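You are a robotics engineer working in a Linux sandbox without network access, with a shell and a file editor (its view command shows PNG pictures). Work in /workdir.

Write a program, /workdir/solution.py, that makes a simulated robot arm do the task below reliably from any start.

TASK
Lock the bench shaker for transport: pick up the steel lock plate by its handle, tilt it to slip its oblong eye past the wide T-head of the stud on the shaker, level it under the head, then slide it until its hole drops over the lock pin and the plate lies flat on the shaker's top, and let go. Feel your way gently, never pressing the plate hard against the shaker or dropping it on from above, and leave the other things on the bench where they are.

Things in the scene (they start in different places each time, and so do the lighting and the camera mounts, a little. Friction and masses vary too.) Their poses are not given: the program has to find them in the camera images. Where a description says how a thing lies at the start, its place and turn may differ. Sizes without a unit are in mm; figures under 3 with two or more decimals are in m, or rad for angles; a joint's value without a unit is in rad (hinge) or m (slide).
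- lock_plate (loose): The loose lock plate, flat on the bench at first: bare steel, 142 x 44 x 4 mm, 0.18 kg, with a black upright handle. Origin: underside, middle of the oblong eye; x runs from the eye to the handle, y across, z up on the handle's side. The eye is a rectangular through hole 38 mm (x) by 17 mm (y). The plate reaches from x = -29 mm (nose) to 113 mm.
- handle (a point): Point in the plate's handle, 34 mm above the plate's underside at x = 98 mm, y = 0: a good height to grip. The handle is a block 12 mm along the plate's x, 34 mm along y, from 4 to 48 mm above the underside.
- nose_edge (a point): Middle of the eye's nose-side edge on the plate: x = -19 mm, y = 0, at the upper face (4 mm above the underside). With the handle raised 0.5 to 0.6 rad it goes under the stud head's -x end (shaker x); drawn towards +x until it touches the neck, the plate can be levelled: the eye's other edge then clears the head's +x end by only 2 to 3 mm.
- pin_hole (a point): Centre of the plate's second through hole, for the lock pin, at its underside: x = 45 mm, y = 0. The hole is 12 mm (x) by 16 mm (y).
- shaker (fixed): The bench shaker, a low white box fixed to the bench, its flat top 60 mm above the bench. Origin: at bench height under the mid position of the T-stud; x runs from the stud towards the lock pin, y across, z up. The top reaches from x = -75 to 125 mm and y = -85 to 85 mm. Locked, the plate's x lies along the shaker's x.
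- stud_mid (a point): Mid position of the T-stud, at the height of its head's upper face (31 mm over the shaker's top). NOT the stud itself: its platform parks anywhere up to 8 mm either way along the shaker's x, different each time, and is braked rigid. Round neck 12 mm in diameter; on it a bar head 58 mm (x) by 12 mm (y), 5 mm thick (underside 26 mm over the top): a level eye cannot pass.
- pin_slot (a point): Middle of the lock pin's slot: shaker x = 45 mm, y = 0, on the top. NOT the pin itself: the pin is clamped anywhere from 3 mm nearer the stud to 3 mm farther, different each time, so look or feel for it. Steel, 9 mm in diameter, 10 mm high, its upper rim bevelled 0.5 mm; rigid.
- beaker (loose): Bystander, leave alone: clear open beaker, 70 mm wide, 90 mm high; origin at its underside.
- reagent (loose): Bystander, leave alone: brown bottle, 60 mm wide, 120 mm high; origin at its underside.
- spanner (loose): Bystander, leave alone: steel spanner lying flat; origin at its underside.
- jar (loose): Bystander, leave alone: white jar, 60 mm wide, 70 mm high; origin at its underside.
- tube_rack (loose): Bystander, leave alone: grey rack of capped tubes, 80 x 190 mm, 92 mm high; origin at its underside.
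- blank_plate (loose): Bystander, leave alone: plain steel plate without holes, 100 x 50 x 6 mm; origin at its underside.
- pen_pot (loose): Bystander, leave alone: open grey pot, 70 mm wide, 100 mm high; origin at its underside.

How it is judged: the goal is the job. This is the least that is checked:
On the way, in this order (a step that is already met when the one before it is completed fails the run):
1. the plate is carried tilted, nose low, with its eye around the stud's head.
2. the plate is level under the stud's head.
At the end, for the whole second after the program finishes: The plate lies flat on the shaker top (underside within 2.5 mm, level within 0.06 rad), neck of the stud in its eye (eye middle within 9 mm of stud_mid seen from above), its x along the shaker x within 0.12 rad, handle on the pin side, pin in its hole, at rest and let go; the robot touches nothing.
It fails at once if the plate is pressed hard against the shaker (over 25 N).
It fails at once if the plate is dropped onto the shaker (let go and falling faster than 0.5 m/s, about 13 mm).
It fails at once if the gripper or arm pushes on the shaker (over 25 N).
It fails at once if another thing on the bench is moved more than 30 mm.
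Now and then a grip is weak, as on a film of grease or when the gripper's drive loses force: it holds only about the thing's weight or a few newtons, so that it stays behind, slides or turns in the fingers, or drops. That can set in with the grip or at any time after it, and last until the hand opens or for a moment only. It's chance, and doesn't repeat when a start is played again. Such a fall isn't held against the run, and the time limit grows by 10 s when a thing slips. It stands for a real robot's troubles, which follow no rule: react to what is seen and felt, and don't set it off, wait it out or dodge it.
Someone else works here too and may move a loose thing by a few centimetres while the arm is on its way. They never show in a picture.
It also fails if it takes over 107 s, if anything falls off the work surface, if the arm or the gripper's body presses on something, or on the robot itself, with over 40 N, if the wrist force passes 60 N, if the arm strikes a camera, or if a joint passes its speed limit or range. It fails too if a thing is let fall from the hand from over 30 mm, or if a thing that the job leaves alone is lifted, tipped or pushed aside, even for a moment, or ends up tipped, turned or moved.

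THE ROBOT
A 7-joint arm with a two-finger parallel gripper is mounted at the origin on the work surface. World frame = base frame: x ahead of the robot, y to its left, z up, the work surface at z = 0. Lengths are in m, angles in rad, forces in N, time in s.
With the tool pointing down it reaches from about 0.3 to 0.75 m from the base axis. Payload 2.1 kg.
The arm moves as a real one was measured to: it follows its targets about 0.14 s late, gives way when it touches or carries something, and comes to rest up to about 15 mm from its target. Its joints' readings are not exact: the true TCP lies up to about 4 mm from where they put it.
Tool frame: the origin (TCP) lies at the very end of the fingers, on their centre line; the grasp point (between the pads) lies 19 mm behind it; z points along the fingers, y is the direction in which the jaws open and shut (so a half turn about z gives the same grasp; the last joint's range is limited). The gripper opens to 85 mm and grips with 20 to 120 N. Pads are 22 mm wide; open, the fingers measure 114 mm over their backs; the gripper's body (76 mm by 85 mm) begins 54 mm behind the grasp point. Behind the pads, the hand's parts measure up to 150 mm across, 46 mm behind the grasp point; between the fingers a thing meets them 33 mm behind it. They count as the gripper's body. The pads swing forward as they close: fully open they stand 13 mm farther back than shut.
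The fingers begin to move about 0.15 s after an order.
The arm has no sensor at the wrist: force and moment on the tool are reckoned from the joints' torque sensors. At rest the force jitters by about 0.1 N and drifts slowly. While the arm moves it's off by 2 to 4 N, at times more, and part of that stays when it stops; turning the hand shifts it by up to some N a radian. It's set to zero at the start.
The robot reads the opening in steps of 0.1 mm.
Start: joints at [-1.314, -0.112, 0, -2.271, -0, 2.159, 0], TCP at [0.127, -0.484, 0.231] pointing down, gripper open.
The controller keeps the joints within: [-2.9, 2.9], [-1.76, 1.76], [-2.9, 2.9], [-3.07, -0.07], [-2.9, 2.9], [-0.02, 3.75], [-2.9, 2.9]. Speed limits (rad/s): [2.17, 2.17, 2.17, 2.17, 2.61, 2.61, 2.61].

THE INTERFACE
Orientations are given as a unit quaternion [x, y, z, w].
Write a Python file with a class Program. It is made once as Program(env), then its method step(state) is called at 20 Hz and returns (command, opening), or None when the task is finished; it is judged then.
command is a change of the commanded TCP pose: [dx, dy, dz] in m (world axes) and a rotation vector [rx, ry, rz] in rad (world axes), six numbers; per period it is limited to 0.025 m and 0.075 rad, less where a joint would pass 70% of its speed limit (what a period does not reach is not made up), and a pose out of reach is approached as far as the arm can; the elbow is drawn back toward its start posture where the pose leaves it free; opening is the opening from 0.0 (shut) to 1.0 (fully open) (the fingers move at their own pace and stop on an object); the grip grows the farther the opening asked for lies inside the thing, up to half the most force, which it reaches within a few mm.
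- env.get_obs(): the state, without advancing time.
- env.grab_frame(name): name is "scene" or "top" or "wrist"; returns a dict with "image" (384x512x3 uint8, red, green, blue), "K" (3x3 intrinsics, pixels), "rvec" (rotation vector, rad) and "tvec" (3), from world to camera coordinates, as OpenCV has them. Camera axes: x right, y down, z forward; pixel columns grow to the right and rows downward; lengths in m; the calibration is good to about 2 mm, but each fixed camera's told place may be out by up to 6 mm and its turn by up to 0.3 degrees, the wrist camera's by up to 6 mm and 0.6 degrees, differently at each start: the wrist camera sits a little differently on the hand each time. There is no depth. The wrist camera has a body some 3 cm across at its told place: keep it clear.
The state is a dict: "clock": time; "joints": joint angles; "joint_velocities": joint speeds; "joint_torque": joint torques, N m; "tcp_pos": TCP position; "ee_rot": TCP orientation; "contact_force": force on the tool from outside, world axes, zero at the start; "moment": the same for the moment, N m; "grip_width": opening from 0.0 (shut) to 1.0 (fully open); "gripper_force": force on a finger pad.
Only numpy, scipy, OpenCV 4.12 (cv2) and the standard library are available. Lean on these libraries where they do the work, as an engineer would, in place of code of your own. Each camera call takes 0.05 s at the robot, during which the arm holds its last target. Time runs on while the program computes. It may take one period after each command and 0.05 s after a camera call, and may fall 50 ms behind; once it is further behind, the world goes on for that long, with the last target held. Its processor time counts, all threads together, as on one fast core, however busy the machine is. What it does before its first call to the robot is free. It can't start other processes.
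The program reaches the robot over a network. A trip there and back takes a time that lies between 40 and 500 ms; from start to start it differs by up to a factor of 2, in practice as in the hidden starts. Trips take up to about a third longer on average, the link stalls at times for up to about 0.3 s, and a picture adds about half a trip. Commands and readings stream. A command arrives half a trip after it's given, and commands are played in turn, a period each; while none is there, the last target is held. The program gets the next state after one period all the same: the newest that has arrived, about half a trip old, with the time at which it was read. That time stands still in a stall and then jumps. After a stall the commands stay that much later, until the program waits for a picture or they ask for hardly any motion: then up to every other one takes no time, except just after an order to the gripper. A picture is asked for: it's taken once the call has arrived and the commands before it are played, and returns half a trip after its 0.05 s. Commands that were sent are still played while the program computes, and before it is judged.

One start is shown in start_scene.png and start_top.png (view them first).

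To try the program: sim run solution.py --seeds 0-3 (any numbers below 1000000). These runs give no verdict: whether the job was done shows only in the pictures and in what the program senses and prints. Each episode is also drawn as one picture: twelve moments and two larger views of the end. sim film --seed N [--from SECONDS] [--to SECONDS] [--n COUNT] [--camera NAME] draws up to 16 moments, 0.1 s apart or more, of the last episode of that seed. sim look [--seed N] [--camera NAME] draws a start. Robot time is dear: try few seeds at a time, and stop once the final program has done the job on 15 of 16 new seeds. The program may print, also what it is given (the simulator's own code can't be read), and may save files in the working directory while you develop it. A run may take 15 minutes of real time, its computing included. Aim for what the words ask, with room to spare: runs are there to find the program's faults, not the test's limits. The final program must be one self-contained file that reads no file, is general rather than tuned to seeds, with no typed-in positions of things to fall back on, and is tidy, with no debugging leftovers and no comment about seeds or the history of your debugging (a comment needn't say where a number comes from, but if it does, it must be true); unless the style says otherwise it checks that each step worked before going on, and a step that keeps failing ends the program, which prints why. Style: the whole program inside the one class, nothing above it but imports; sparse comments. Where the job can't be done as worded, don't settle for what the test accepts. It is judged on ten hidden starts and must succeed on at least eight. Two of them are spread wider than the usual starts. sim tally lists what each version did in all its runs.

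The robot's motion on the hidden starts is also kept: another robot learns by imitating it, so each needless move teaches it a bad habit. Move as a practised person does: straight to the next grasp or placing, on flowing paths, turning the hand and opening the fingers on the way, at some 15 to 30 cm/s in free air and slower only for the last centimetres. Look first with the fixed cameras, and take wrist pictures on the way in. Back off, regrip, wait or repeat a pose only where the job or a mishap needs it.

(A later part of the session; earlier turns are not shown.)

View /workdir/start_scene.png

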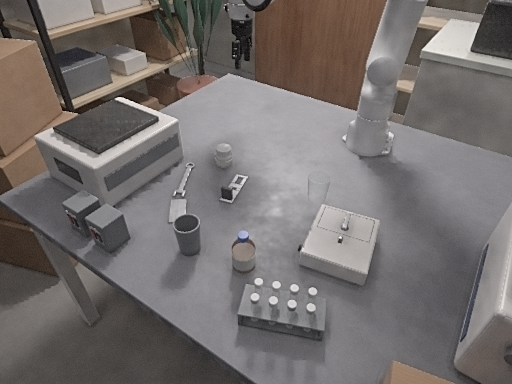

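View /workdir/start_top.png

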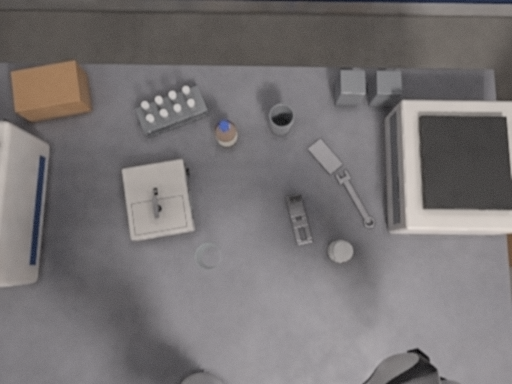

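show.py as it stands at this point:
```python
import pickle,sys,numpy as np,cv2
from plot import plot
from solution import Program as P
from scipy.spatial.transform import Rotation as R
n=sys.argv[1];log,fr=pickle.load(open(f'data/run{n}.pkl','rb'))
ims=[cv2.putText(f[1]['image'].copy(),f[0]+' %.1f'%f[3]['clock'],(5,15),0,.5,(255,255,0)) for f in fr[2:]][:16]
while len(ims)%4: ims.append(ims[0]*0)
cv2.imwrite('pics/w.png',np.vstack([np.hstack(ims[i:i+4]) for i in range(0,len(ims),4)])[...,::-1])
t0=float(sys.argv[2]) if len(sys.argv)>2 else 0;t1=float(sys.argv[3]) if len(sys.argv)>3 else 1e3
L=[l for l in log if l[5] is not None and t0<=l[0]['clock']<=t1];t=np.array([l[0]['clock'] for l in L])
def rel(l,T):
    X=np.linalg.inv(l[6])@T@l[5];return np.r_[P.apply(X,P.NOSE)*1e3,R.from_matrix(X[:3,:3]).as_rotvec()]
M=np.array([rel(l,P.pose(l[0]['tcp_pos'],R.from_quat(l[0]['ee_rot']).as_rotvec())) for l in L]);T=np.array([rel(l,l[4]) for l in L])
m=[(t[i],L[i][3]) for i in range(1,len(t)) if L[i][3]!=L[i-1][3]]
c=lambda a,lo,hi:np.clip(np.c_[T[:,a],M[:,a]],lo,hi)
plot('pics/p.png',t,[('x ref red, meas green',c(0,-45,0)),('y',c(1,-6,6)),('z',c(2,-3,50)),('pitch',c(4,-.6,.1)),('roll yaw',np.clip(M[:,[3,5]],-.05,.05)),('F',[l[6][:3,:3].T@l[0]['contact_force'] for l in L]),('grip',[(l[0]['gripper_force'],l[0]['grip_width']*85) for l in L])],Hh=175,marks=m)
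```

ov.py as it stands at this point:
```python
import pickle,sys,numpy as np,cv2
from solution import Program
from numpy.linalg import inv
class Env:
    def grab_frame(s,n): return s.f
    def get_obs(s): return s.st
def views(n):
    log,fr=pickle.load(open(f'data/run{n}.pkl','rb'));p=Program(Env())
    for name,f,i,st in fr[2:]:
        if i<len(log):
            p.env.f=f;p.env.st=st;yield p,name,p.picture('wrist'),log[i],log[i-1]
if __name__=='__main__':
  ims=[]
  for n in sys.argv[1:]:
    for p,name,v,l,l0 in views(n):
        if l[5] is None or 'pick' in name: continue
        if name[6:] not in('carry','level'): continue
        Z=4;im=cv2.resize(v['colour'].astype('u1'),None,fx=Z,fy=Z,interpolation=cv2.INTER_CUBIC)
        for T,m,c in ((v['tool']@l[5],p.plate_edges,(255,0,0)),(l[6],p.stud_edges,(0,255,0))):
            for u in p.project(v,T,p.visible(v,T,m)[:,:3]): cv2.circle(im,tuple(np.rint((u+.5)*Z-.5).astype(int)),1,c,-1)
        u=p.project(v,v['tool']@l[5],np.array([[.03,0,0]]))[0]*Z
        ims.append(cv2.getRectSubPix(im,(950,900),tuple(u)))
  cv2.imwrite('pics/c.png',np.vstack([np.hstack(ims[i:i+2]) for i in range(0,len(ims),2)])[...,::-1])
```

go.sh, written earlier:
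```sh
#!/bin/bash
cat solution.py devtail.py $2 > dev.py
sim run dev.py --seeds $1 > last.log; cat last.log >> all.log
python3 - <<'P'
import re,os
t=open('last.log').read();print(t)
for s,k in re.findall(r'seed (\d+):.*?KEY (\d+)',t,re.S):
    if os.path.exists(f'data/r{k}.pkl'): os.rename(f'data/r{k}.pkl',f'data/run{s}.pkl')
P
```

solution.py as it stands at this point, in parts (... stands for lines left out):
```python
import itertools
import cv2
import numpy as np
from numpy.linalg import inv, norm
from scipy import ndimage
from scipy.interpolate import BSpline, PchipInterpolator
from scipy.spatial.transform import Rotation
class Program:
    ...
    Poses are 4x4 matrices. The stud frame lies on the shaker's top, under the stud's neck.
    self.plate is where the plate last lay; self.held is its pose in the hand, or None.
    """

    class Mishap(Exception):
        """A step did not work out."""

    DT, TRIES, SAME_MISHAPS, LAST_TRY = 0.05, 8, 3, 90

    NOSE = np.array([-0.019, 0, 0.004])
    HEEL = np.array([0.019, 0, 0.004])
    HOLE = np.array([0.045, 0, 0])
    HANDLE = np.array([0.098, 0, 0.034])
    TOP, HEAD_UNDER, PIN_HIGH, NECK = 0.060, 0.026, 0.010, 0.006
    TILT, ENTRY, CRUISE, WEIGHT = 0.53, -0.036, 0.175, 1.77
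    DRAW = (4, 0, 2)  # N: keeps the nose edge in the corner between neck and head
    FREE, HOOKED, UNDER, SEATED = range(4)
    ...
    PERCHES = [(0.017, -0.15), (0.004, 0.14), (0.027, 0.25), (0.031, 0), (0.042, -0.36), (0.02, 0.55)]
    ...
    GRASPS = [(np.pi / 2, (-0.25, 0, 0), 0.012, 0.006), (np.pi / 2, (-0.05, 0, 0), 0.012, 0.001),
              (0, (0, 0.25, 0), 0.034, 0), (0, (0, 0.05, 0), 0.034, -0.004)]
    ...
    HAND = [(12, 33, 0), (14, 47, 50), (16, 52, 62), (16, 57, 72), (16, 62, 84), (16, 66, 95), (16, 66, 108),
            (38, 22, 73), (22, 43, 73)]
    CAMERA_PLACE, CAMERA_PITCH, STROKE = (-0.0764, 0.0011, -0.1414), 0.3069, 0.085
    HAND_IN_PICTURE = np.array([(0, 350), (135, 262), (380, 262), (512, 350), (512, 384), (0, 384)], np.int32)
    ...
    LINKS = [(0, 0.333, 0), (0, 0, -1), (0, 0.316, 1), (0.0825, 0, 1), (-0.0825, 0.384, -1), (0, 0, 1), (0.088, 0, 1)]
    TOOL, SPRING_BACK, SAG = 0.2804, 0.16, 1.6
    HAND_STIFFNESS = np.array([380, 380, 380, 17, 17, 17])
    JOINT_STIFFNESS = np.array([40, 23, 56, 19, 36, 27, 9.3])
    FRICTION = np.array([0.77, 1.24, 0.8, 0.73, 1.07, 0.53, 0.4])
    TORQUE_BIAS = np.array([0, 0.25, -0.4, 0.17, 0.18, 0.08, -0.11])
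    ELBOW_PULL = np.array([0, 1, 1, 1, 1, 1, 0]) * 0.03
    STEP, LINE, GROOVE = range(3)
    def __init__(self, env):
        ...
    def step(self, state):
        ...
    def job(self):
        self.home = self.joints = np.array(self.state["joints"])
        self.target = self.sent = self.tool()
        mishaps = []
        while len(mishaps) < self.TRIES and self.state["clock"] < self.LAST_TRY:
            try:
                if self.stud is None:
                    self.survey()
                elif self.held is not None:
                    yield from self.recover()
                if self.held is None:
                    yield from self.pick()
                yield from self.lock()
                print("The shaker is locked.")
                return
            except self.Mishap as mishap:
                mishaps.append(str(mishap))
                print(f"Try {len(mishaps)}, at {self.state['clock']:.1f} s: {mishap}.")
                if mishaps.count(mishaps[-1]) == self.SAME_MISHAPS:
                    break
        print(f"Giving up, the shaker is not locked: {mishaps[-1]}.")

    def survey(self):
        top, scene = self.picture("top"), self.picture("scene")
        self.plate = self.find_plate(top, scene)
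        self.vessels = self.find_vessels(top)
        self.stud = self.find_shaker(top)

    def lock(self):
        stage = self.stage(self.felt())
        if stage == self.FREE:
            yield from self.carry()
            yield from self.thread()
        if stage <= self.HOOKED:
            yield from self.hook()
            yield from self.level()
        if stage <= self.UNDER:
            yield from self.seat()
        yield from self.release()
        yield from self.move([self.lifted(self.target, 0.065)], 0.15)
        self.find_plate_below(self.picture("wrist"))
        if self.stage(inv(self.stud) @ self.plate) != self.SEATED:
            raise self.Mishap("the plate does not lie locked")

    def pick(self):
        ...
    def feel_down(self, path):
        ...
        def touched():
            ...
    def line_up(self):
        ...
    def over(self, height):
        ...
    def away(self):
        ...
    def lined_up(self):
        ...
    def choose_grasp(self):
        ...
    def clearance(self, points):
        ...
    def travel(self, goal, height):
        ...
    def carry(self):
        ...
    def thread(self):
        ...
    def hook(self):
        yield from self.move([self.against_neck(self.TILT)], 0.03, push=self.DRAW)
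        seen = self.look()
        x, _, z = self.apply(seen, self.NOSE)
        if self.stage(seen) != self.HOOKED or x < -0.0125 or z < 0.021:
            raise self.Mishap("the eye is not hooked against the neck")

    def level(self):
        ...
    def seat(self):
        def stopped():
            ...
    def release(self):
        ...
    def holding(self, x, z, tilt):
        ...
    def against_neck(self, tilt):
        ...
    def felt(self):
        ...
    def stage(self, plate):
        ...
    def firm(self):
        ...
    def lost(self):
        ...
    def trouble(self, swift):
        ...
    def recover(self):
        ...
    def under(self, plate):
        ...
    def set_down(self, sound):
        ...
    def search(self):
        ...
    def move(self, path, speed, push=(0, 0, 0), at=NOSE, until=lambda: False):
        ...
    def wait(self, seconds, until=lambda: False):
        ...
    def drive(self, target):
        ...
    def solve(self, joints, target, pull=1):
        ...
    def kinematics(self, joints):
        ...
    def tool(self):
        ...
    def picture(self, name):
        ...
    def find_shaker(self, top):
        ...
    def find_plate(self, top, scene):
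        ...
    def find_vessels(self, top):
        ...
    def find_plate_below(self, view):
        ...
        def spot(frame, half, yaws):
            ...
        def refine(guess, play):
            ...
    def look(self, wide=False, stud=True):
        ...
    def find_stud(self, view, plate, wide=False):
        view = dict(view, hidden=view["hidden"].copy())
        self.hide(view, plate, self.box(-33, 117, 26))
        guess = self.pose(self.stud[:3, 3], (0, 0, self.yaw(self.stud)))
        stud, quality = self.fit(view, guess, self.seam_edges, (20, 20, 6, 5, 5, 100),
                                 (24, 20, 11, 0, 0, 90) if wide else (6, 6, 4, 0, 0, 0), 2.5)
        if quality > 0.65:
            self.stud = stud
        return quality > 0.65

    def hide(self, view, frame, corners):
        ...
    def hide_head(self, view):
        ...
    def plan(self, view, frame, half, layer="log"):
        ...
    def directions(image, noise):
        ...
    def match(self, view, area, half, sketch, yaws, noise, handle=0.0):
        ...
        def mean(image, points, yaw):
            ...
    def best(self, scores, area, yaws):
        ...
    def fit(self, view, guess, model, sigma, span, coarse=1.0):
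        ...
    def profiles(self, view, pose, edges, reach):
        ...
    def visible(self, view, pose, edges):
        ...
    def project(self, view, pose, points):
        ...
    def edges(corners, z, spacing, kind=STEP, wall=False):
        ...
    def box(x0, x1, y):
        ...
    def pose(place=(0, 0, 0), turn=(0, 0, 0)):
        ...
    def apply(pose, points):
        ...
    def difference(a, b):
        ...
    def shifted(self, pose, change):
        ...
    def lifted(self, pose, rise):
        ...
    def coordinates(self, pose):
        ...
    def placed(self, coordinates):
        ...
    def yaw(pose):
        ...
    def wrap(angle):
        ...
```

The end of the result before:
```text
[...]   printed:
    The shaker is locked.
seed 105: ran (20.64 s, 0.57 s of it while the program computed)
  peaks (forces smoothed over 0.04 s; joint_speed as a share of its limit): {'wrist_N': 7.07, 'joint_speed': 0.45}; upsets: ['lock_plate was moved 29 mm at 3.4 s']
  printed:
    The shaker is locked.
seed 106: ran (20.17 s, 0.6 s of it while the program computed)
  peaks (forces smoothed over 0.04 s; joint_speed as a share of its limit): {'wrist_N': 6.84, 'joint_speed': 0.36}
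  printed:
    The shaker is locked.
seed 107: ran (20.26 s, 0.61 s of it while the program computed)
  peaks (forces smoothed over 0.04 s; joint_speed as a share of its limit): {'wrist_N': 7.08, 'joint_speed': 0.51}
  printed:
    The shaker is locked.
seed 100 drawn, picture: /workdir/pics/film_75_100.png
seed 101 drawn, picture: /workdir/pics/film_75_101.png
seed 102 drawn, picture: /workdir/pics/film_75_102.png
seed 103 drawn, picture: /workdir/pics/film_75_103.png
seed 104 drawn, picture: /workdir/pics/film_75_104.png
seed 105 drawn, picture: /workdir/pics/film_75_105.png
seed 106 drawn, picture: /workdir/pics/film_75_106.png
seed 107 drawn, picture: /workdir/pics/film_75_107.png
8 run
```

```bash
cd /workdir; export OMP_NUM_THREADS=1; ./go.sh 102 | grep -v KEY; python3 show.py 102 8 20
```

View /workdir/pics/w.png

View /workdir/pics/p.png

```text
seed 102: ran (27.87 s, 0.79 s of it while the program computed)
  peaks (forces smoothed over 0.04 s; joint_speed as a share of its limit): {'wrist_N': 6.89, 'joint_speed': 0.43}; upsets: ['lock_plate was moved 26 mm at 3.5 s']
  printed:
    Try 1, at 8.8 s: the grip has gone weak.
    9.3 recover nose [-30.    0.4  85. ] rot [ -26.8 -506.8 -151.1] F [ 1.4  0.  -1.1] grip 39 11.6
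    16.6 carry nose [-32.1   2.3  67.1] rot [  -6.2 -537.     0.9] F [-0.2 -0.4 -1. ] grip 58 11.3
    19.0 hook nose [-6.2 -0.2 26.9] rot [   4.5 -534.2    1.6] F [-3.7  1.9 -2.6] grip 59 11.3
    21.0 level nose [-4.  -1.2 27.1] rot [ -4.6 -22.4  10. ] F [-4.9 -0.4 -0. ] grip 63 11.0
    24.6 seat nose [-15.2  -0.4   5. ] rot [ 9.8 -9.7 -9.9] F [ 0.2 -0.6  4.8] grip 63 11.0
    The shaker is locked.
seed 102 drawn, picture: /workdir/pics/film_76_102.png
1 run
```

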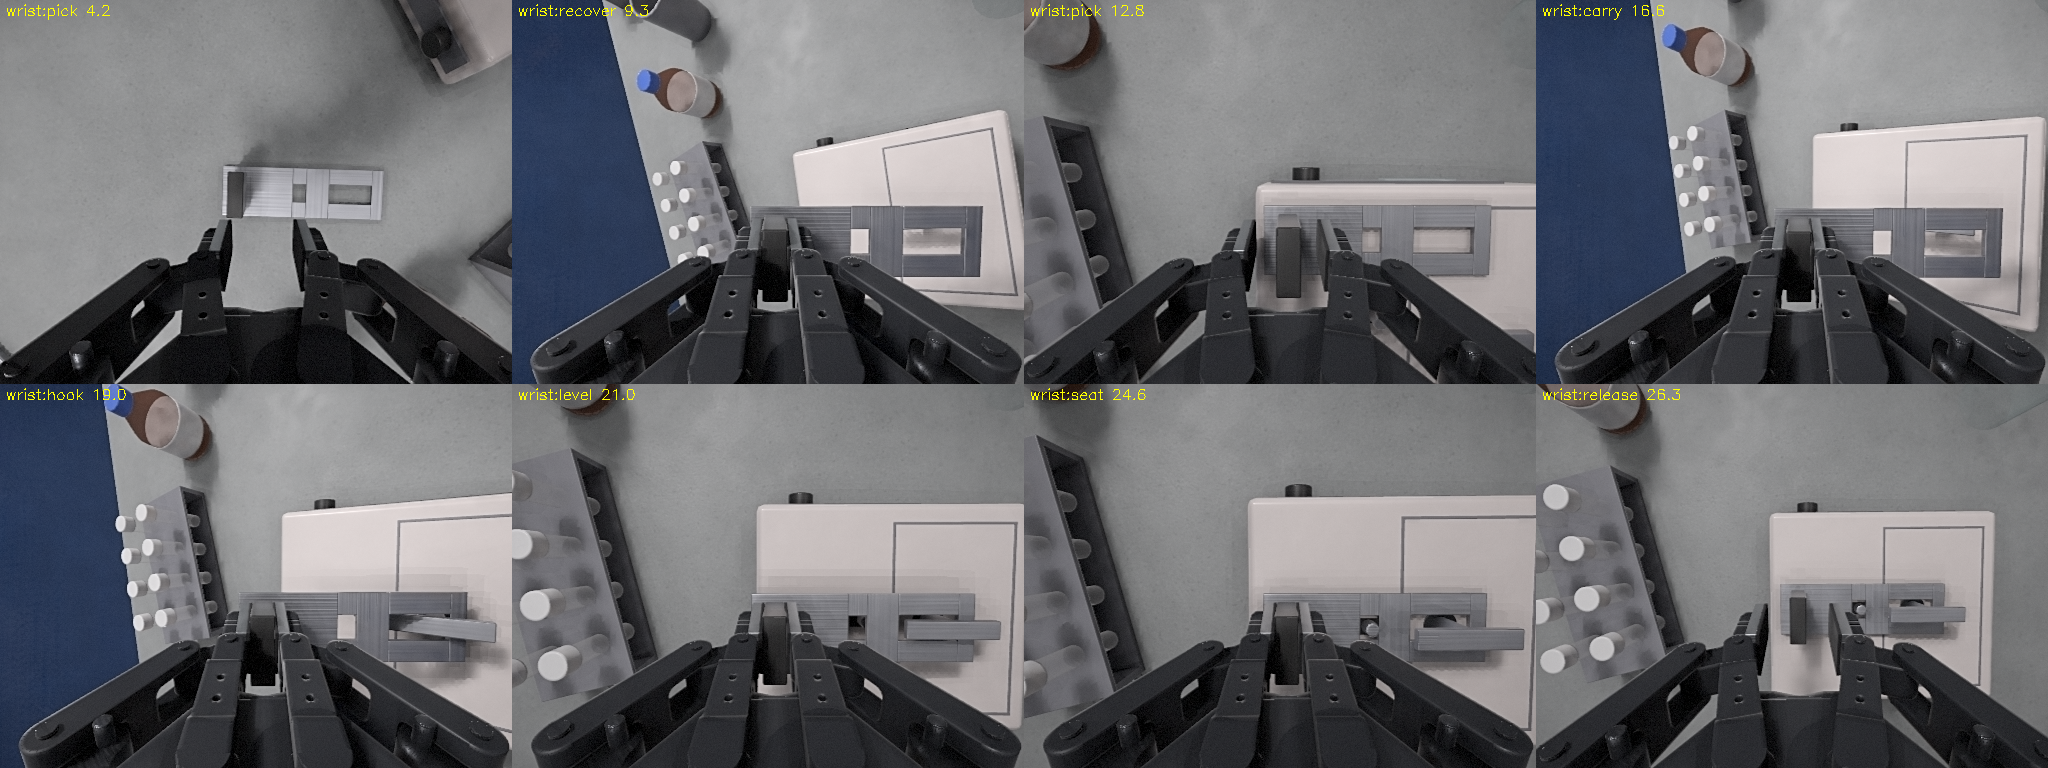

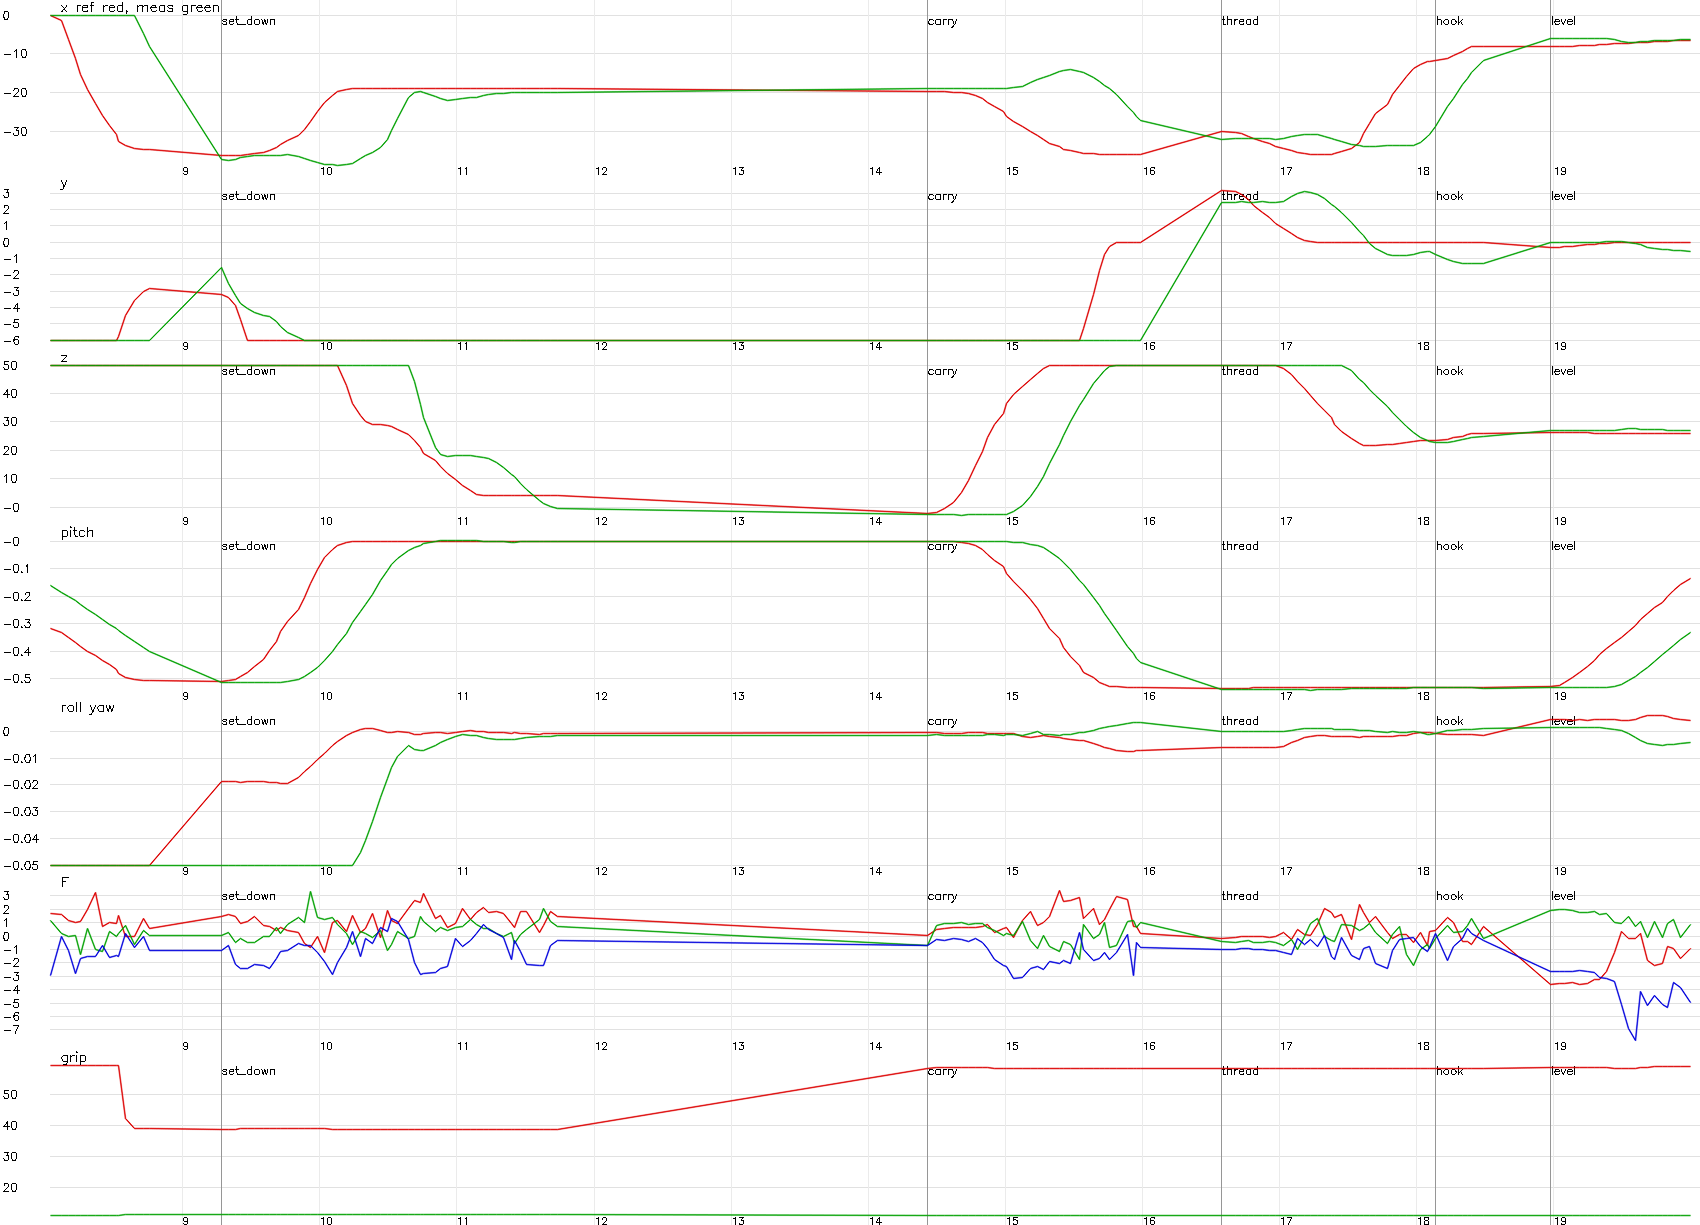

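View /workdir/pics/film_75_102.png

```bash
cd /workdir; export OMP_NUM_THREADS=1; ./go.sh 102 | grep -v KEY; python3 show.py 102 8 20
```

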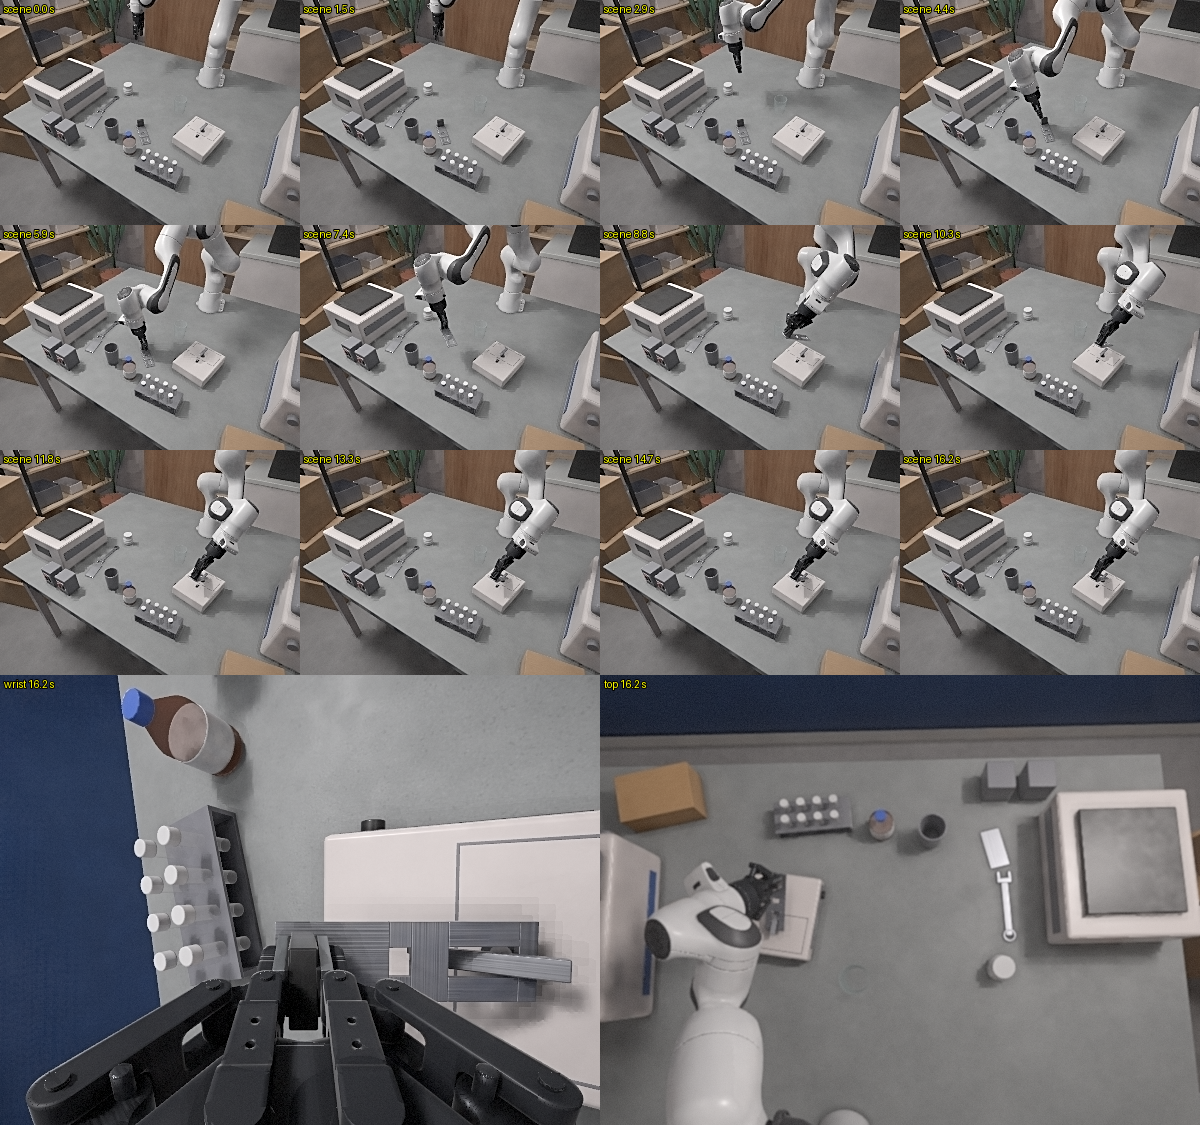

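```text
seed 102: ran (16.16 s, 0.48 s of it while the program computed)
  peaks (forces smoothed over 0.04 s; joint_speed as a share of its limit): {'wrist_N': 8.17, 'joint_speed': 0.34}; upsets: ['lock_plate was moved 26 mm at 3.5 s']
  printed:
    9.6 carry nose [-33.4   1.9  58. ] rot [   1.9 -531.6  -11.7] F [ 0.3 -0.3 -2.6] grip 60 11.3
    12.0 hook nose [-5.9 -2.5 20.8] rot [   0.4 -529.9   -1.9] F [-3.3 -0.5 -7.3] grip 59 11.3
    Try 1, at 12.0 s: the eye is not hooked against the neck.
    12.8 recover nose [-6.2 -2.6 20.4] rot [  -2.  -527.8    1.9] F [-2.2  0.4 -1.7] grip 60 11.3
    13.6 hook nose [-5.9 -2.6 20.9] rot [  -0.9 -528.1    1.4] F [-3.6  1.  -7.3] grip 59 11.3
    Try 2, at 13.6 s: the eye is not hooked against the neck.
    14.1 recover nose [-5.8 -2.6 20.8] rot [   1.  -526.3    1.8] F [-3.8  1.  -7.2] grip 59 11.3
    14.7 hook nose [-5.8 -2.5 20.8] rot [   1.8 -525.6    1.9] F [-2.1  0.7 -7.5] grip 59 11.3
    Try 3, at 14.7 s: the eye is not hooked against the neck.
    Giving up, the shaker is not locked: the eye is not hooked against the neck.
seed 102 drawn, picture: /workdir/pics/film_77_102.png
1 run
```

```bash
cd /workdir; export OMP_NUM_THREADS=1; cat > o6.py <<'E'
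import pickle,sys,numpy as np,cv2
from ov import Env
from v3_debug import Program
from numpy.linalg import inv
np.set_printoptions(precision=1,suppress=True,linewidth=170)
log,fr=pickle.load(open(f'data/run{sys.argv[1]}.pkl','rb'));p=Program(Env());ims=[]
for name,f,i,st in fr[3:]:
    if i>=len(log) or log[i][5] is None: continue
    p.env.f=f;p.env.st=st;l=log[i-1];p.stud=l[6];p.held=l[5];p.width=.012 if st['grip_width']<.25 else .034
    print(name);r=p.look(wide='carry' in name);print('  stud',p.stud[:3,3]*1e3,'handle in hand',p.apply(p.held,p.HANDLE)*1e3,'nose',p.apply(r,p.NOSE)*1e3)
    v=p.picture('wrist');Z=4;im=cv2.resize(v['colour'].astype('u1'),None,fx=Z,fy=Z,interpolation=cv2.INTER_CUBIC)
    for T,m,c in ((v['tool']@p.held,p.plate_edges,(255,0,0)),(p.stud,p.seam_edges,(0,255,0))):
        for u in p.project(v,T,p.visible(v,T,m)[:,:3]): cv2.circle(im,tuple(np.rint((u+.5)*Z-.5).astype(int)),1,c,-1)
    ims.append(im[350:1350,1050:])
cv2.imwrite('pics/c.png',np.hstack(ims[:2])[...,::-1])
E
python3 o6.py 102
```

View /workdir/pics/c.png

```text
wrist:carry
held 0.85 [-1.2 -0.1 -2.5 -1.8  1.3 -1. ]
stud 0.71 [-5.5 -0.8  0.1 -0.1  0.1  1.4]
  stud [510.8 150.5  60.1] handle in hand [ -0.4  -0.2 -18.7] nose [-33.4   1.9  58. ]
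wrist:hook
held 0.87 [ 0.1 -0.1  0.4 -0.4  3.   0.1]
stud 0.97 [-1.3  0.2 -0.   0.1 -0.   0.4]
  stud [509.5 150.7  60.1] handle in hand [ -0.4  -0.3 -18.4] nose [-5.9 -2.5 20.8]
wrist:recover
held 0.87 [-0.2 -0.2 -0.4 -1.2 -0.1  0.2]
stud 0.97 [-0.1 -0.   0.  -0.   0.   0.1]
  stud [509.4 150.7  60.1] handle in hand [ -0.6  -0.5 -18.9] nose [-6.1 -2.6 20.4]
wrist:hook
held 0.86 [ 0.1  0.3  0.3  0.7  1.7 -0.1]
stud 0.97 [-0. -0.  0. -0. -0.  0.]
  stud [509.5 150.7  60.1] handle in hand [ -0.5  -0.2 -18.5] nose [-5.9 -2.6 20.9]
wrist:recover
held 0.87 [ 0.2  0.2  0.5  0.6  3.3 -0.1]
stud 0.97 [ 0.  -0.   0.  -0.  -0.  -0.2]
  stud [509.6 150.7  60.1] handle in hand [ -0.4  -0.3 -18.3] nose [-5.9 -2.5 20.7]
```

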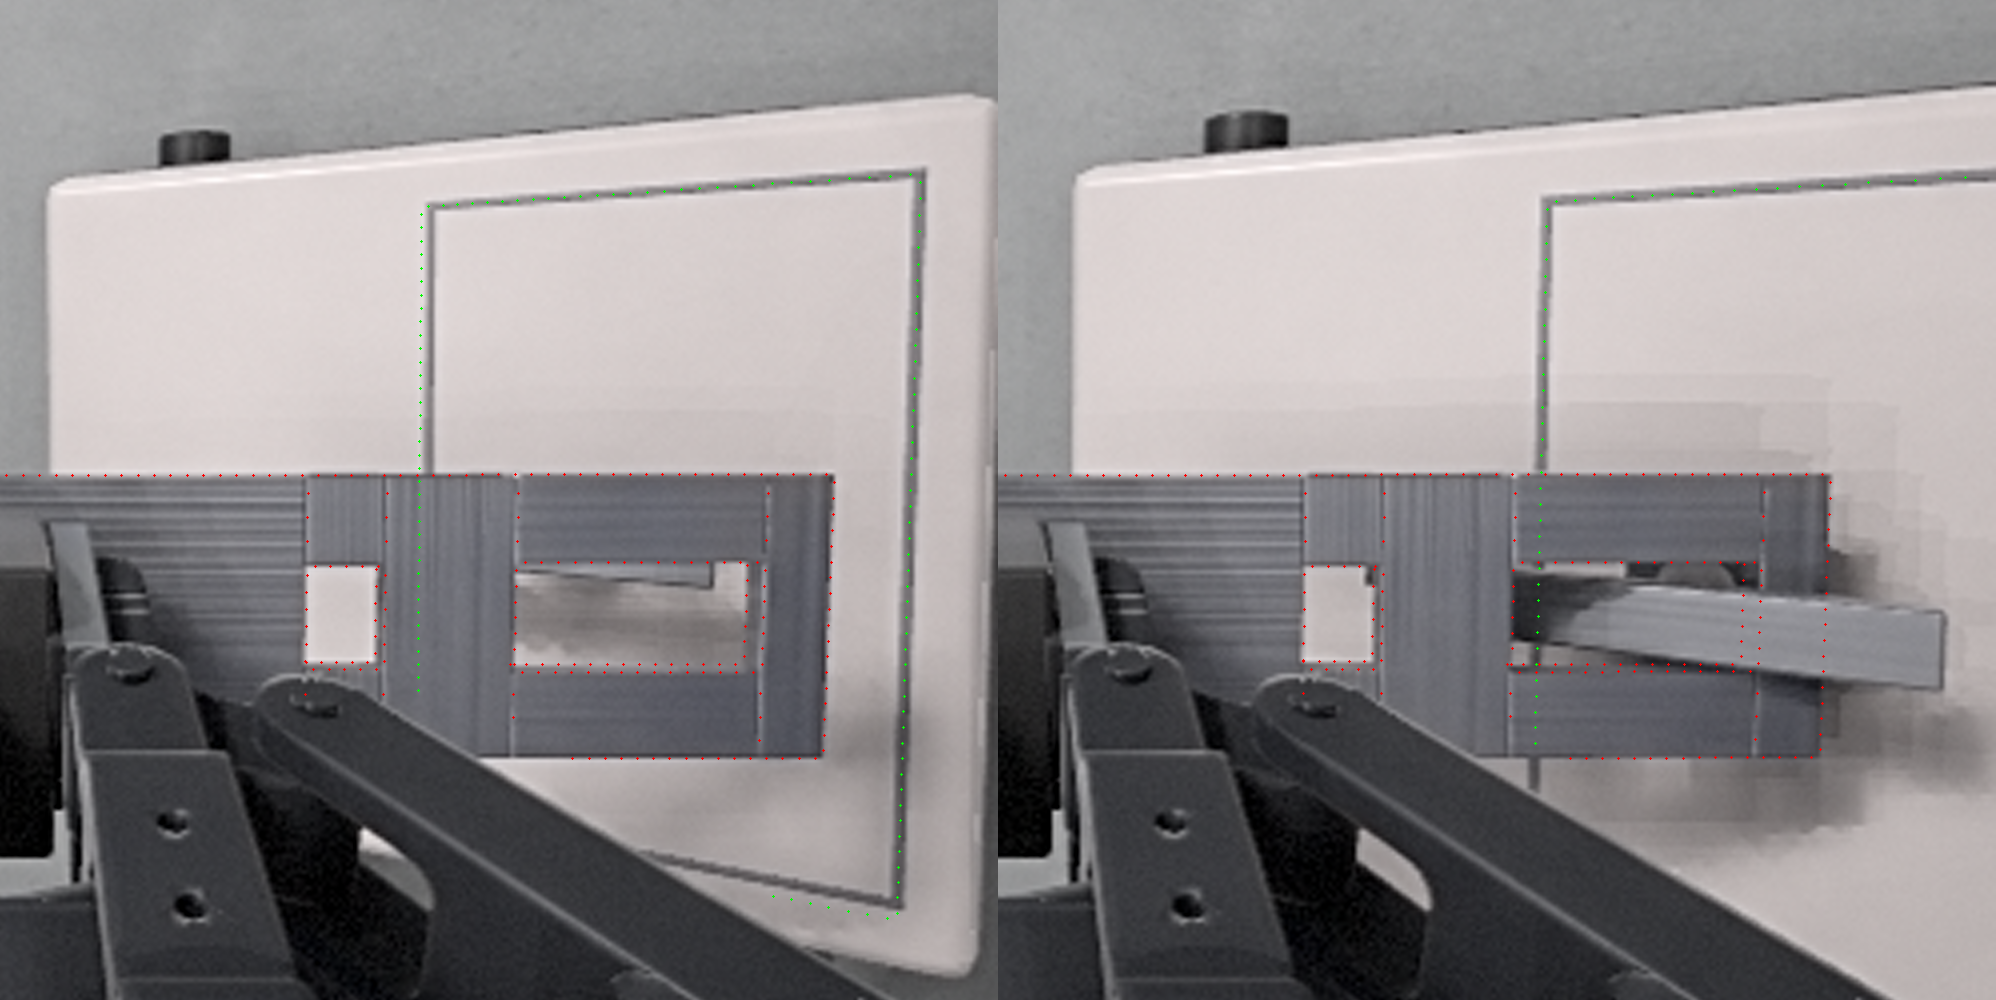

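```bash
cd /workdir; export OMP_NUM_THREADS=1; cat > o7.py <<'E'
import pickle,sys,glob,time,numpy as np,cv2
from ov import Env
from solution import Program
from numpy.linalg import inv
np.set_printoptions(precision=1,suppress=True,linewidth=170)
rng=np.random.default_rng(1);bad=0;N=0;T=0
for fn in sorted(glob.glob('data/run*.pkl')):
    log,fr=pickle.load(open(fn,'rb'));p=Program(Env())
    for name,f,i,st in fr[3:]:
        if 'carry' not in name or i>=len(log) or log[i][5] is None: continue
        p.env.f=f;p.env.st=st;l=log[i];v=p.picture('wrist');plate=v['tool']@l[5];res=[]
        qs=[];fit=p.fit
        def spy(*a,**k):
            r=Program.fit(p,*a,**k);qs.append(r[1]);return r
        p.fit=spy
        for k in range(14):
            p.stud=l[6]@p.pose(rng.uniform(-1,1,3)*(.018,.013,.008),(0,0,rng.uniform(-.06,.06)));t=time.process_time();qs.clear();ok=p.find_stud(v,plate,True);T+=time.process_time()-t
            res.append([*p.apply(inv(p.stud)@plate,p.NOSE)*1e3,max(qs)])
        res=np.array(res);m=np.median(res[res[:,3]>res[:,3].max()-.05],0);e=abs(res-m)[:,:3].max(1);bad+=(e>2).sum();N+=len(e)
        print(fn,m[:3],'%.2f %.2f'%(m[3],res[:,3].min()),e);break
print(bad,N,T/N)
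E
python3 o7.py
```

```text
data/run0.pkl [-43.9   2.1  53.7] 0.98 0.98 [0. 0. 0. 0. 0. 0. 0. 0. 0. 0. 0. 0. 0. 0.]
data/run1.pkl [-39.5   5.4  52.4] 0.97 0.97 [0. 0. 0. 0. 0. 0. 0. 0. 0. 0. 0. 0. 0. 0.]
data/run10.pkl [-35.9  -9.5  59. ] 0.97 0.97 [0.  0.  0.  0.1 0.  0.  0.  0.  0.  0.1 0.1 0.  0.  0. ]
data/run102.pkl [-32.4   2.6  64.1] 0.97 0.45 [13.8  0.  16.4  0.  16.2  0.   0.   0.   0.   0.   0.   0.   0.   0. ]
data/run11.pkl [-50.3 -15.2  61.4] 0.98 0.98 [0.  0.  0.2 0.2 0.  0.  0.1 0.  0.  0.  0.  0.  0.  0. ]
data/run12.pkl [-31.8  -5.   61.9] 0.98 0.75 [0.  0.  0.  0.  6.6 0.  0.  0.  0.  0.  0.  0.  0.  0. ]
data/run14.pkl [-40.5  -4.7  60.3] 0.97 0.97 [0. 0. 0. 0. 0. 0. 0. 0. 0. 0. 0. 0. 0. 0.]
data/run16.pkl [-32.4 -13.6  56.5] 0.97 0.97 [0. 0. 0. 0. 0. 0. 0. 0. 0. 0. 0. 0. 0. 0.]
data/run17.pkl [-42.2  -1.   57.6] 0.89 0.70 [0.  0.  0.  0.  0.1 0.1 0.1 0.  0.  0.  0.  4.3 0.1 0. ]
data/run18.pkl [-35.5  -9.   57.4] 0.97 0.97 [0. 0. 0. 0. 0. 0. 0. 0. 0. 0. 0. 0. 0. 0.]
data/run19.pkl [-40.8   1.7  57.9] 0.97 0.97 [0. 0. 0. 0. 0. 0. 0. 0. 0. 0. 0. 0. 0. 0.]
data/run2.pkl [-36.4  -1.8  56.7] 0.97 0.97 [0. 0. 0. 0. 0. 0. 0. 0. 0. 0. 0. 0. 0. 0.]
data/run4.pkl [-41.9  -5.3  64.9] 0.96 0.96 [0. 0. 0. 0. 0. 0. 0. 0. 0. 0. 0. 0. 0. 0.]
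data/run5.pkl [-37.   -9.6  62.2] 0.97 0.29 [ 0.  10.5  0.   0.   0.   0.   0.   0.  11.1  0.   0.   0.   0.   0. ]
data/run6.pkl [-33.3  -7.8  58.5] 0.97 0.97 [0. 0. 0. 0. 0. 0. 0. 0. 0. 0. 0. 0. 0. 0.]
data/run8.pkl [-35.2  -9.7  60.4] 0.97 0.30 [ 0.   0.1  0.1  0.1  0.   0.1  0.1  0.1  0.   0.   0.   0.1 11.9  0. ]
data/run9.pkl [-38.4   0.6  58.3] 0.95 0.95 [0. 0. 0. 0. 0. 0. 0. 0. 0. 0. 0. 0. 0. 0.]
8 238 0.017834512126050413
```

```bash
cd /workdir; export OMP_NUM_THREADS=1; python3 - <<'E'
s=open('solution.py').read()
a=s[s.index('        stud, quality = self.fit(view, guess, self.seam_edges'):s.index('        if quality > 0.65:')]
s=s.replace(a,'''        sigma, span = (20, 20, 6, 5, 5, 100), (24, 20, 11, 0, 0, 90) if wide else (6, 6, 4, 0, 0, 0)
        stud, quality = self.fit(view, guess, self.seam_edges, sigma, span, 2.5)
        if quality < 0.9:
            # Two of the seam's sides fit at any distance; all of them only at the right one.
            others = [self.fit(view, self.lifted(stud, rise), self.seam_edges, sigma, span, 2.5) for rise in (-0.007, 0, 0.007)]
            stud, quality = max([(stud, quality + 0.05)] + others, key=lambda fitted: fitted[1])
''')
open('solution.py','w').write(s)
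E
python3 o7.py
```

```text
data/run0.pkl [-43.9   2.1  53.7] 0.98 0.98 [0. 0. 0. 0. 0. 0. 0. 0. 0. 0. 0. 0. 0. 0.]
data/run1.pkl [-39.5   5.4  52.4] 0.97 0.97 [0. 0. 0. 0. 0. 0. 0. 0. 0. 0. 0. 0. 0. 0.]
data/run10.pkl [-35.9  -9.5  59. ] 0.97 0.97 [0.  0.  0.  0.1 0.  0.  0.  0.  0.  0.1 0.1 0.  0.  0. ]
data/run102.pkl [-32.4   2.6  64. ] 0.97 0.97 [0. 0. 0. 0. 0. 0. 0. 0. 0. 0. 0. 0. 0. 0.]
data/run11.pkl [-50.3 -15.2  61.4] 0.98 0.98 [0.  0.  0.2 0.2 0.  0.  0.1 0.  0.  0.  0.  0.  0.  0. ]
data/run12.pkl [-31.8  -5.   61.9] 0.98 0.98 [0. 0. 0. 0. 0. 0. 0. 0. 0. 0. 0. 0. 0. 0.]
data/run14.pkl [-40.5  -4.7  60.3] 0.97 0.97 [0. 0. 0. 0. 0. 0. 0. 0. 0. 0. 0. 0. 0. 0.]
data/run16.pkl [-32.4 -13.6  56.5] 0.97 0.97 [0. 0. 0. 0. 0. 0. 0. 0. 0. 0. 0. 0. 0. 0.]
data/run17.pkl [-42.2  -1.   57.6] 0.89 0.89 [0.  0.  0.  0.  0.1 0.1 0.1 0.  0.  0.  0.  0.  0.1 0. ]
data/run18.pkl [-35.5  -9.   57.4] 0.97 0.97 [0. 0. 0. 0. 0. 0. 0. 0. 0. 0. 0. 0. 0. 0.]
data/run19.pkl [-40.8   1.7  57.9] 0.97 0.97 [0. 0. 0. 0. 0. 0. 0. 0. 0. 0. 0. 0. 0. 0.]
data/run2.pkl [-36.4  -1.8  56.7] 0.97 0.97 [0. 0. 0. 0. 0. 0. 0. 0. 0. 0. 0. 0. 0. 0.]
data/run4.pkl [-41.9  -5.3  64.9] 0.96 0.96 [0. 0. 0. 0. 0. 0. 0. 0. 0. 0. 0. 0. 0. 0.]
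data/run5.pkl [-37.   -9.6  62.2] 0.97 0.43 [ 0.   0.   0.   0.   0.   0.   0.   0.  11.1  0.   0.   0.   0.   0. ]
data/run6.pkl [-33.3  -7.8  58.5] 0.97 0.97 [0. 0. 0. 0. 0. 0. 0. 0. 0. 0. 0. 0. 0. 0.]
data/run8.pkl [-35.2  -9.7  60.4] 0.97 0.97 [0.  0.1 0.1 0.1 0.  0.1 0.1 0.1 0.  0.  0.  0.1 0.  0. ]
data/run9.pkl [-38.4   0.6  58.3] 0.95 0.95 [0. 0. 0. 0. 0. 0. 0. 0. 0. 0. 0. 0. 0. 0.]
1 238 0.023720322731092425
```

```bash
cd /workdir; export OMP_NUM_THREADS=1; python3 - <<'E'
s=open('solution.py').read()
def r(a,b):
    global s
    assert s.count(a)==1,a
    s=s.replace(a,b)
r('''        if quality < 0.9:
''','''        if wide and quality < 0.9:
''')
r('''            others = [self.fit(view, self.lifted(stud, rise), self.seam_edges, sigma, span, 2.5) for rise in (-0.007, 0, 0.007)]
            stud, quality = max([(stud, quality + 0.05)] + others, key=lambda fitted: fitted[1])
''','''            starts = [stud] + [self.lifted(start, rise) for start in (stud, guess) for rise in (-0.007, 0.007)]
            others = [self.fit(view, start, self.seam_edges, sigma, span, 2.5) for start in starts]
            stud, quality = max([(stud, quality + 0.03)] + others, key=lambda fitted: fitted[1])
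''')
r("x < -0.0125 or z < 0.021","x < -0.0125 or z < 0.019")
r("0.05, 8, 3, 90","0.05, 8, 4, 90")
r("yield from self.lock()","yield from self.lock(afresh=len(mishaps) > 1 and mishaps[-1] == mishaps[-2])")
r('''    def lock(self):
        stage = self.stage(self.felt())
        if stage == self.FREE:
''','''    def lock(self, afresh):
        stage = self.stage(self.felt())
        if stage == self.FREE or (stage == self.HOOKED and afresh):
''')
open('solution.py','w').write(s)
E
python3 o7.py | tail -5; cat > inj.py <<'E'
Dev=Program
class Program(Dev):
    k=0
    def hook(s):
        yield from super().hook()
        s.k+=1
        if s.k<3: raise s.Mishap('forced')
E
./go.sh 102 inj.py | grep -v KEY
```

```text
data/run5.pkl [-37.   -9.6  62.2] 0.97 0.43 [ 0.   0.   0.   0.   0.   0.   0.   0.  11.1  0.   0.   0.   0.   0. ]
data/run6.pkl [-33.3  -7.8  58.5] 0.97 0.97 [0. 0. 0. 0. 0. 0. 0. 0. 0. 0. 0. 0. 0. 0.]
data/run8.pkl [-35.2  -9.7  60.4] 0.97 0.97 [0.  0.1 0.1 0.1 0.  0.1 0.1 0.1 0.  0.  0.  0.1 0.  0. ]
data/run9.pkl [-38.4   0.6  58.3] 0.95 0.95 [0. 0. 0. 0. 0. 0. 0. 0. 0. 0. 0. 0. 0. 0.]
1 238 0.02622035401680672
seed 102: ran (27.38 s, 0.88 s of it while the program computed)
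  peaks (forces smoothed over 0.04 s; joint_speed as a share of its limit): {'wrist_N': 7.12, 'joint_speed': 0.34}; upsets: ['lock_plate was moved 26 mm at 3.5 s']
  printed:
    9.7 carry nose [-32.5   2.8  64. ] rot [   0.7 -533.2  -11.5] F [ 0.3  0.1 -2.3] grip 60 11.3
    12.4 hook nose [-6.3 -2.1 26.7] rot [   1.8 -535.7    1.8] F [-4.  -1.5 -4.8] grip 60 11.3
    Try 1, at 12.4 s: forced.
    13.1 recover nose [-6.4 -2.1 26.3] rot [   0.9 -533.9    3.4] F [-2.2 -0.5 -2.2] grip 60 11.3
    13.8 hook nose [-6.2 -2.1 26.6] rot [  -0.6 -534.8    4.2] F [-5.3 -0.3 -3.8] grip 60 11.3
    Try 2, at 13.8 s: forced.
    14.2 recover nose [-6.2 -2.1 26.7] rot [  -2.2 -533.7    3.9] F [-5.2  0.  -3.8] grip 60 11.3
    16.3 carry nose [-32.6  -0.   61.6] rot [  -2.2 -540.5    4.1] F [-0.4 -0.  -1.1] grip 59 11.3
    18.6 hook nose [-6.4 -0.8 27. ] rot [   4.3 -540.1   -0.5] F [-3.2  0.  -2.7] grip 60 11.3
    20.7 level nose [-3.9 -2.2 27.1] rot [ -3.7 -11.9  -2.8] F [-4.8  0.5 -2.2] grip 59 11.3
    24.1 seat nose [-16.5  -1.2   5.1] rot [ 3.7 -8.5  2.9] F [ 1.6 -0.4  2. ] grip 60 11.3
    The shaker is locked.
seed 102 drawn, picture: /workdir/pics/film_78_102.png
1 run
```

```bash
cd /workdir; export OMP_NUM_THREADS=1; sed -i 's/(.018,.013,.008)/(.023,.018,.009)/; s/uniform(-.06,.06)/uniform(-.08,.08)/' o7.py; python3 o7.py | tail -1; cp solution.py t.py; python3 - <<'E'
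s=open('solution.py').read()
a='''            starts = [stud] + [self.lifted(start, rise) for start in (stud, guess) for rise in (-0.007, 0.007)]
'''
b='''            starts = [self.lifted(stud, rise) for rise in (-0.007, 0, 0.007)]
            starts += [guess @ self.pose((x, 0, z)) for x in (-0.012, 0.012) for z in (-0.005, 0.005)]
'''
assert a in s
open('solution.py','w').write(s.replace(a,b))
E
python3 o7.py | tail -18; grep -h '^    stud' all.log | tail -150 | tr -d '[]' | awk '{if($3*$3+$4*$4>100)print}'
```

```text
0 238 0.02343399331092436
data/run0.pkl [-43.9   2.1  53.7] 0.98 0.98 [0. 0. 0. 0. 0. 0. 0. 0. 0. 0. 0. 0. 0. 0.]
data/run1.pkl [-39.5   5.4  52.4] 0.97 0.97 [0. 0. 0. 0. 0. 0. 0. 0. 0. 0. 0. 0. 0. 0.]
data/run10.pkl [-35.9  -9.5  59. ] 0.97 0.97 [0.  0.  0.  0.1 0.  0.  0.  0.  0.  0.1 0.1 0.  0.  0. ]
data/run102.pkl [-32.5   2.8  64. ] 0.97 0.97 [0. 0. 0. 0. 0. 0. 0. 0. 0. 0. 0. 0. 0. 0.]
data/run11.pkl [-50.3 -15.2  61.4] 0.98 0.98 [0.  0.  0.2 0.2 0.  0.  0.1 0.  0.  0.  0.  0.  0.  0. ]
data/run12.pkl [-31.8  -5.   61.9] 0.98 0.98 [0. 0. 0. 0. 0. 0. 0. 0. 0. 0. 0. 0. 0. 0.]
data/run14.pkl [-40.5  -4.7  60.3] 0.97 0.97 [0. 0. 0. 0. 0. 0. 0. 0. 0. 0. 0. 0. 0. 0.]
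data/run16.pkl [-32.4 -13.6  56.5] 0.97 0.97 [0. 0. 0. 0. 0. 0. 0. 0. 0. 0. 0. 0. 0. 0.]
data/run17.pkl [-42.2  -1.   57.6] 0.89 0.89 [0.  0.  0.  0.  0.1 0.1 0.1 0.  0.  0.  0.  0.1 0.1 0. ]
data/run18.pkl [-35.5  -9.   57.4] 0.97 0.97 [0. 0. 0. 0. 0. 0. 0. 0. 0. 0. 0. 0. 0. 0.]
data/run19.pkl [-40.8   1.7  57.9] 0.97 0.97 [0. 0. 0. 0. 0. 0. 0. 0. 0. 0. 0. 0. 0. 0.]
data/run2.pkl [-36.4  -1.8  56.7] 0.97 0.97 [0.  0.  0.  0.  0.  0.  0.  0.  0.1 0.  0.  0.1 0.  0. ]
data/run4.pkl [-41.9  -5.3  64.9] 0.96 0.96 [0. 0. 0. 0. 0. 0. 0. 0. 0. 0. 0. 0. 0. 0.]
data/run5.pkl [-37.   -9.6  62.2] 0.97 0.97 [0. 0. 0. 0. 0. 0. 0. 0. 0. 0. 0. 0. 0. 0.]
data/run6.pkl [-33.3  -7.8  58.5] 0.97 0.97 [0. 0. 0. 0. 0. 0. 0. 0. 0. 0. 0. 0. 0. 0.]
data/run8.pkl [-35.2  -9.7  60.4] 0.97 0.97 [0.  0.1 0.1 0.1 0.  0.1 0.1 0.2 0.  0.  0.  0.1 0.1 0. ]
data/run9.pkl [-38.4   0.6  58.3] 0.95 0.95 [0. 0. 0. 0. 0. 0. 0. 0. 0. 0. 0. 0. 0. 0.]
0 238 0.02402673252941178
    stud 0.77 -5.2 11.8  0.1  0.5  0.3 12.4
    stud 0.92  14.4  10.2  -5.4   1.6  -0.4 -29.1
    stud 0.87 -7.6  7.4  0.9  0.   0.2 -2.4
    stud 0.97   8.   -6.1   1.    0.1  -0.5 -36.8
    stud 0.98  14.5  10.   -5.8   0.3  -0.1 -26.6
    stud 0.97 -4.5 16.5  1.2  5.4 -0.1 36.7
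    stud 0.97 -2.5 10.6  0.7  4.9 -0.9  8. 
    stud 0.97 -5.2 11.5 -1.2  1.   0.1 15.7
    stud 0.97  -0.4  10.5  -4.4   0.4  -0.2 -20.6
    stud 0.62 14.8 -3.6 18.4  1.   2.  -3.1
    stud 0.97  -0.3  10.4  -4.4   0.3  -0.2 -20.7
```

```bash
cd /workdir; awk 'length>120' solution.py; sim run solution.py --seeds 108-115 | tee -a final.log
```

```text
seed 108: ran (21.28 s, 0.68 s of it while the program computed)
  peaks (forces smoothed over 0.04 s; joint_speed as a share of its limit): {'wrist_N': 6.81, 'joint_speed': 0.27}; upsets: ['lock_plate was moved 27 mm at 3.2 s']
  printed:
    The shaker is locked.
seed 109: ran (22.61 s, 0.82 s of it while the program computed)
  peaks (forces smoothed over 0.04 s; joint_speed as a share of its limit): {'wrist_N': 6.43, 'joint_speed': 0.45}
  printed:
    The shaker is locked.
seed 110: ran (23.23 s, 0.72 s of it while the program computed)
  peaks (forces smoothed over 0.04 s; joint_speed as a share of its limit): {'wrist_N': 6.26, 'joint_speed': 0.46}
  printed:
    The shaker is locked.
seed 111: ran (21.46 s, 0.62 s of it while the program computed)
  peaks (forces smoothed over 0.04 s; joint_speed as a share of its limit): {'wrist_N': 8.27, 'joint_speed': 0.46}
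  printed:
    The shaker is locked.
seed 112: ran (23.89 s, 0.64 s of it while the program computed)
  peaks (forces smoothed over 0.04 s; joint_speed as a share of its limit): {'wrist_N': 6.37, 'joint_speed': 0.46}
  printed:
    The shaker is locked.
seed 113: ran (21.16 s, 0.72 s of it while the program computed)
  peaks (forces smoothed over 0.04 s; joint_speed as a share of its limit): {'wrist_N': 6.58, 'joint_speed': 0.36}
  printed:
    The shaker is locked.
seed 114: ran (22.97 s, 0.69 s of it while the program computed)
  peaks (forces smoothed over 0.04 s; joint_speed as a share of its limit): {'wrist_N': 6.8, 'joint_speed': 0.45}
  printed:
    The shaker is locked.
seed 115: ran (22.18 s, 0.64 s of it while the program computed)
  peaks (forces smoothed over 0.04 s; joint_speed as a share of its limit): {'wrist_N': 7.17, 'joint_speed': 0.46}
  printed:
    The shaker is locked.
seed 108 drawn, picture: /workdir/pics/film_86_108.png
seed 109 drawn, picture: /workdir/pics/film_86_109.png
seed 110 drawn, picture: /workdir/pics/film_86_110.png
seed 111 drawn, picture: /workdir/pics/film_86_111.png
seed 112 drawn, picture: /workdir/pics/film_86_112.png
seed 113 drawn, picture: /workdir/pics/film_86_113.png
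seed 114 drawn, picture: /workdir/pics/film_86_114.png
seed 115 drawn, picture: /workdir/pics/film_86_115.png
8 run
```

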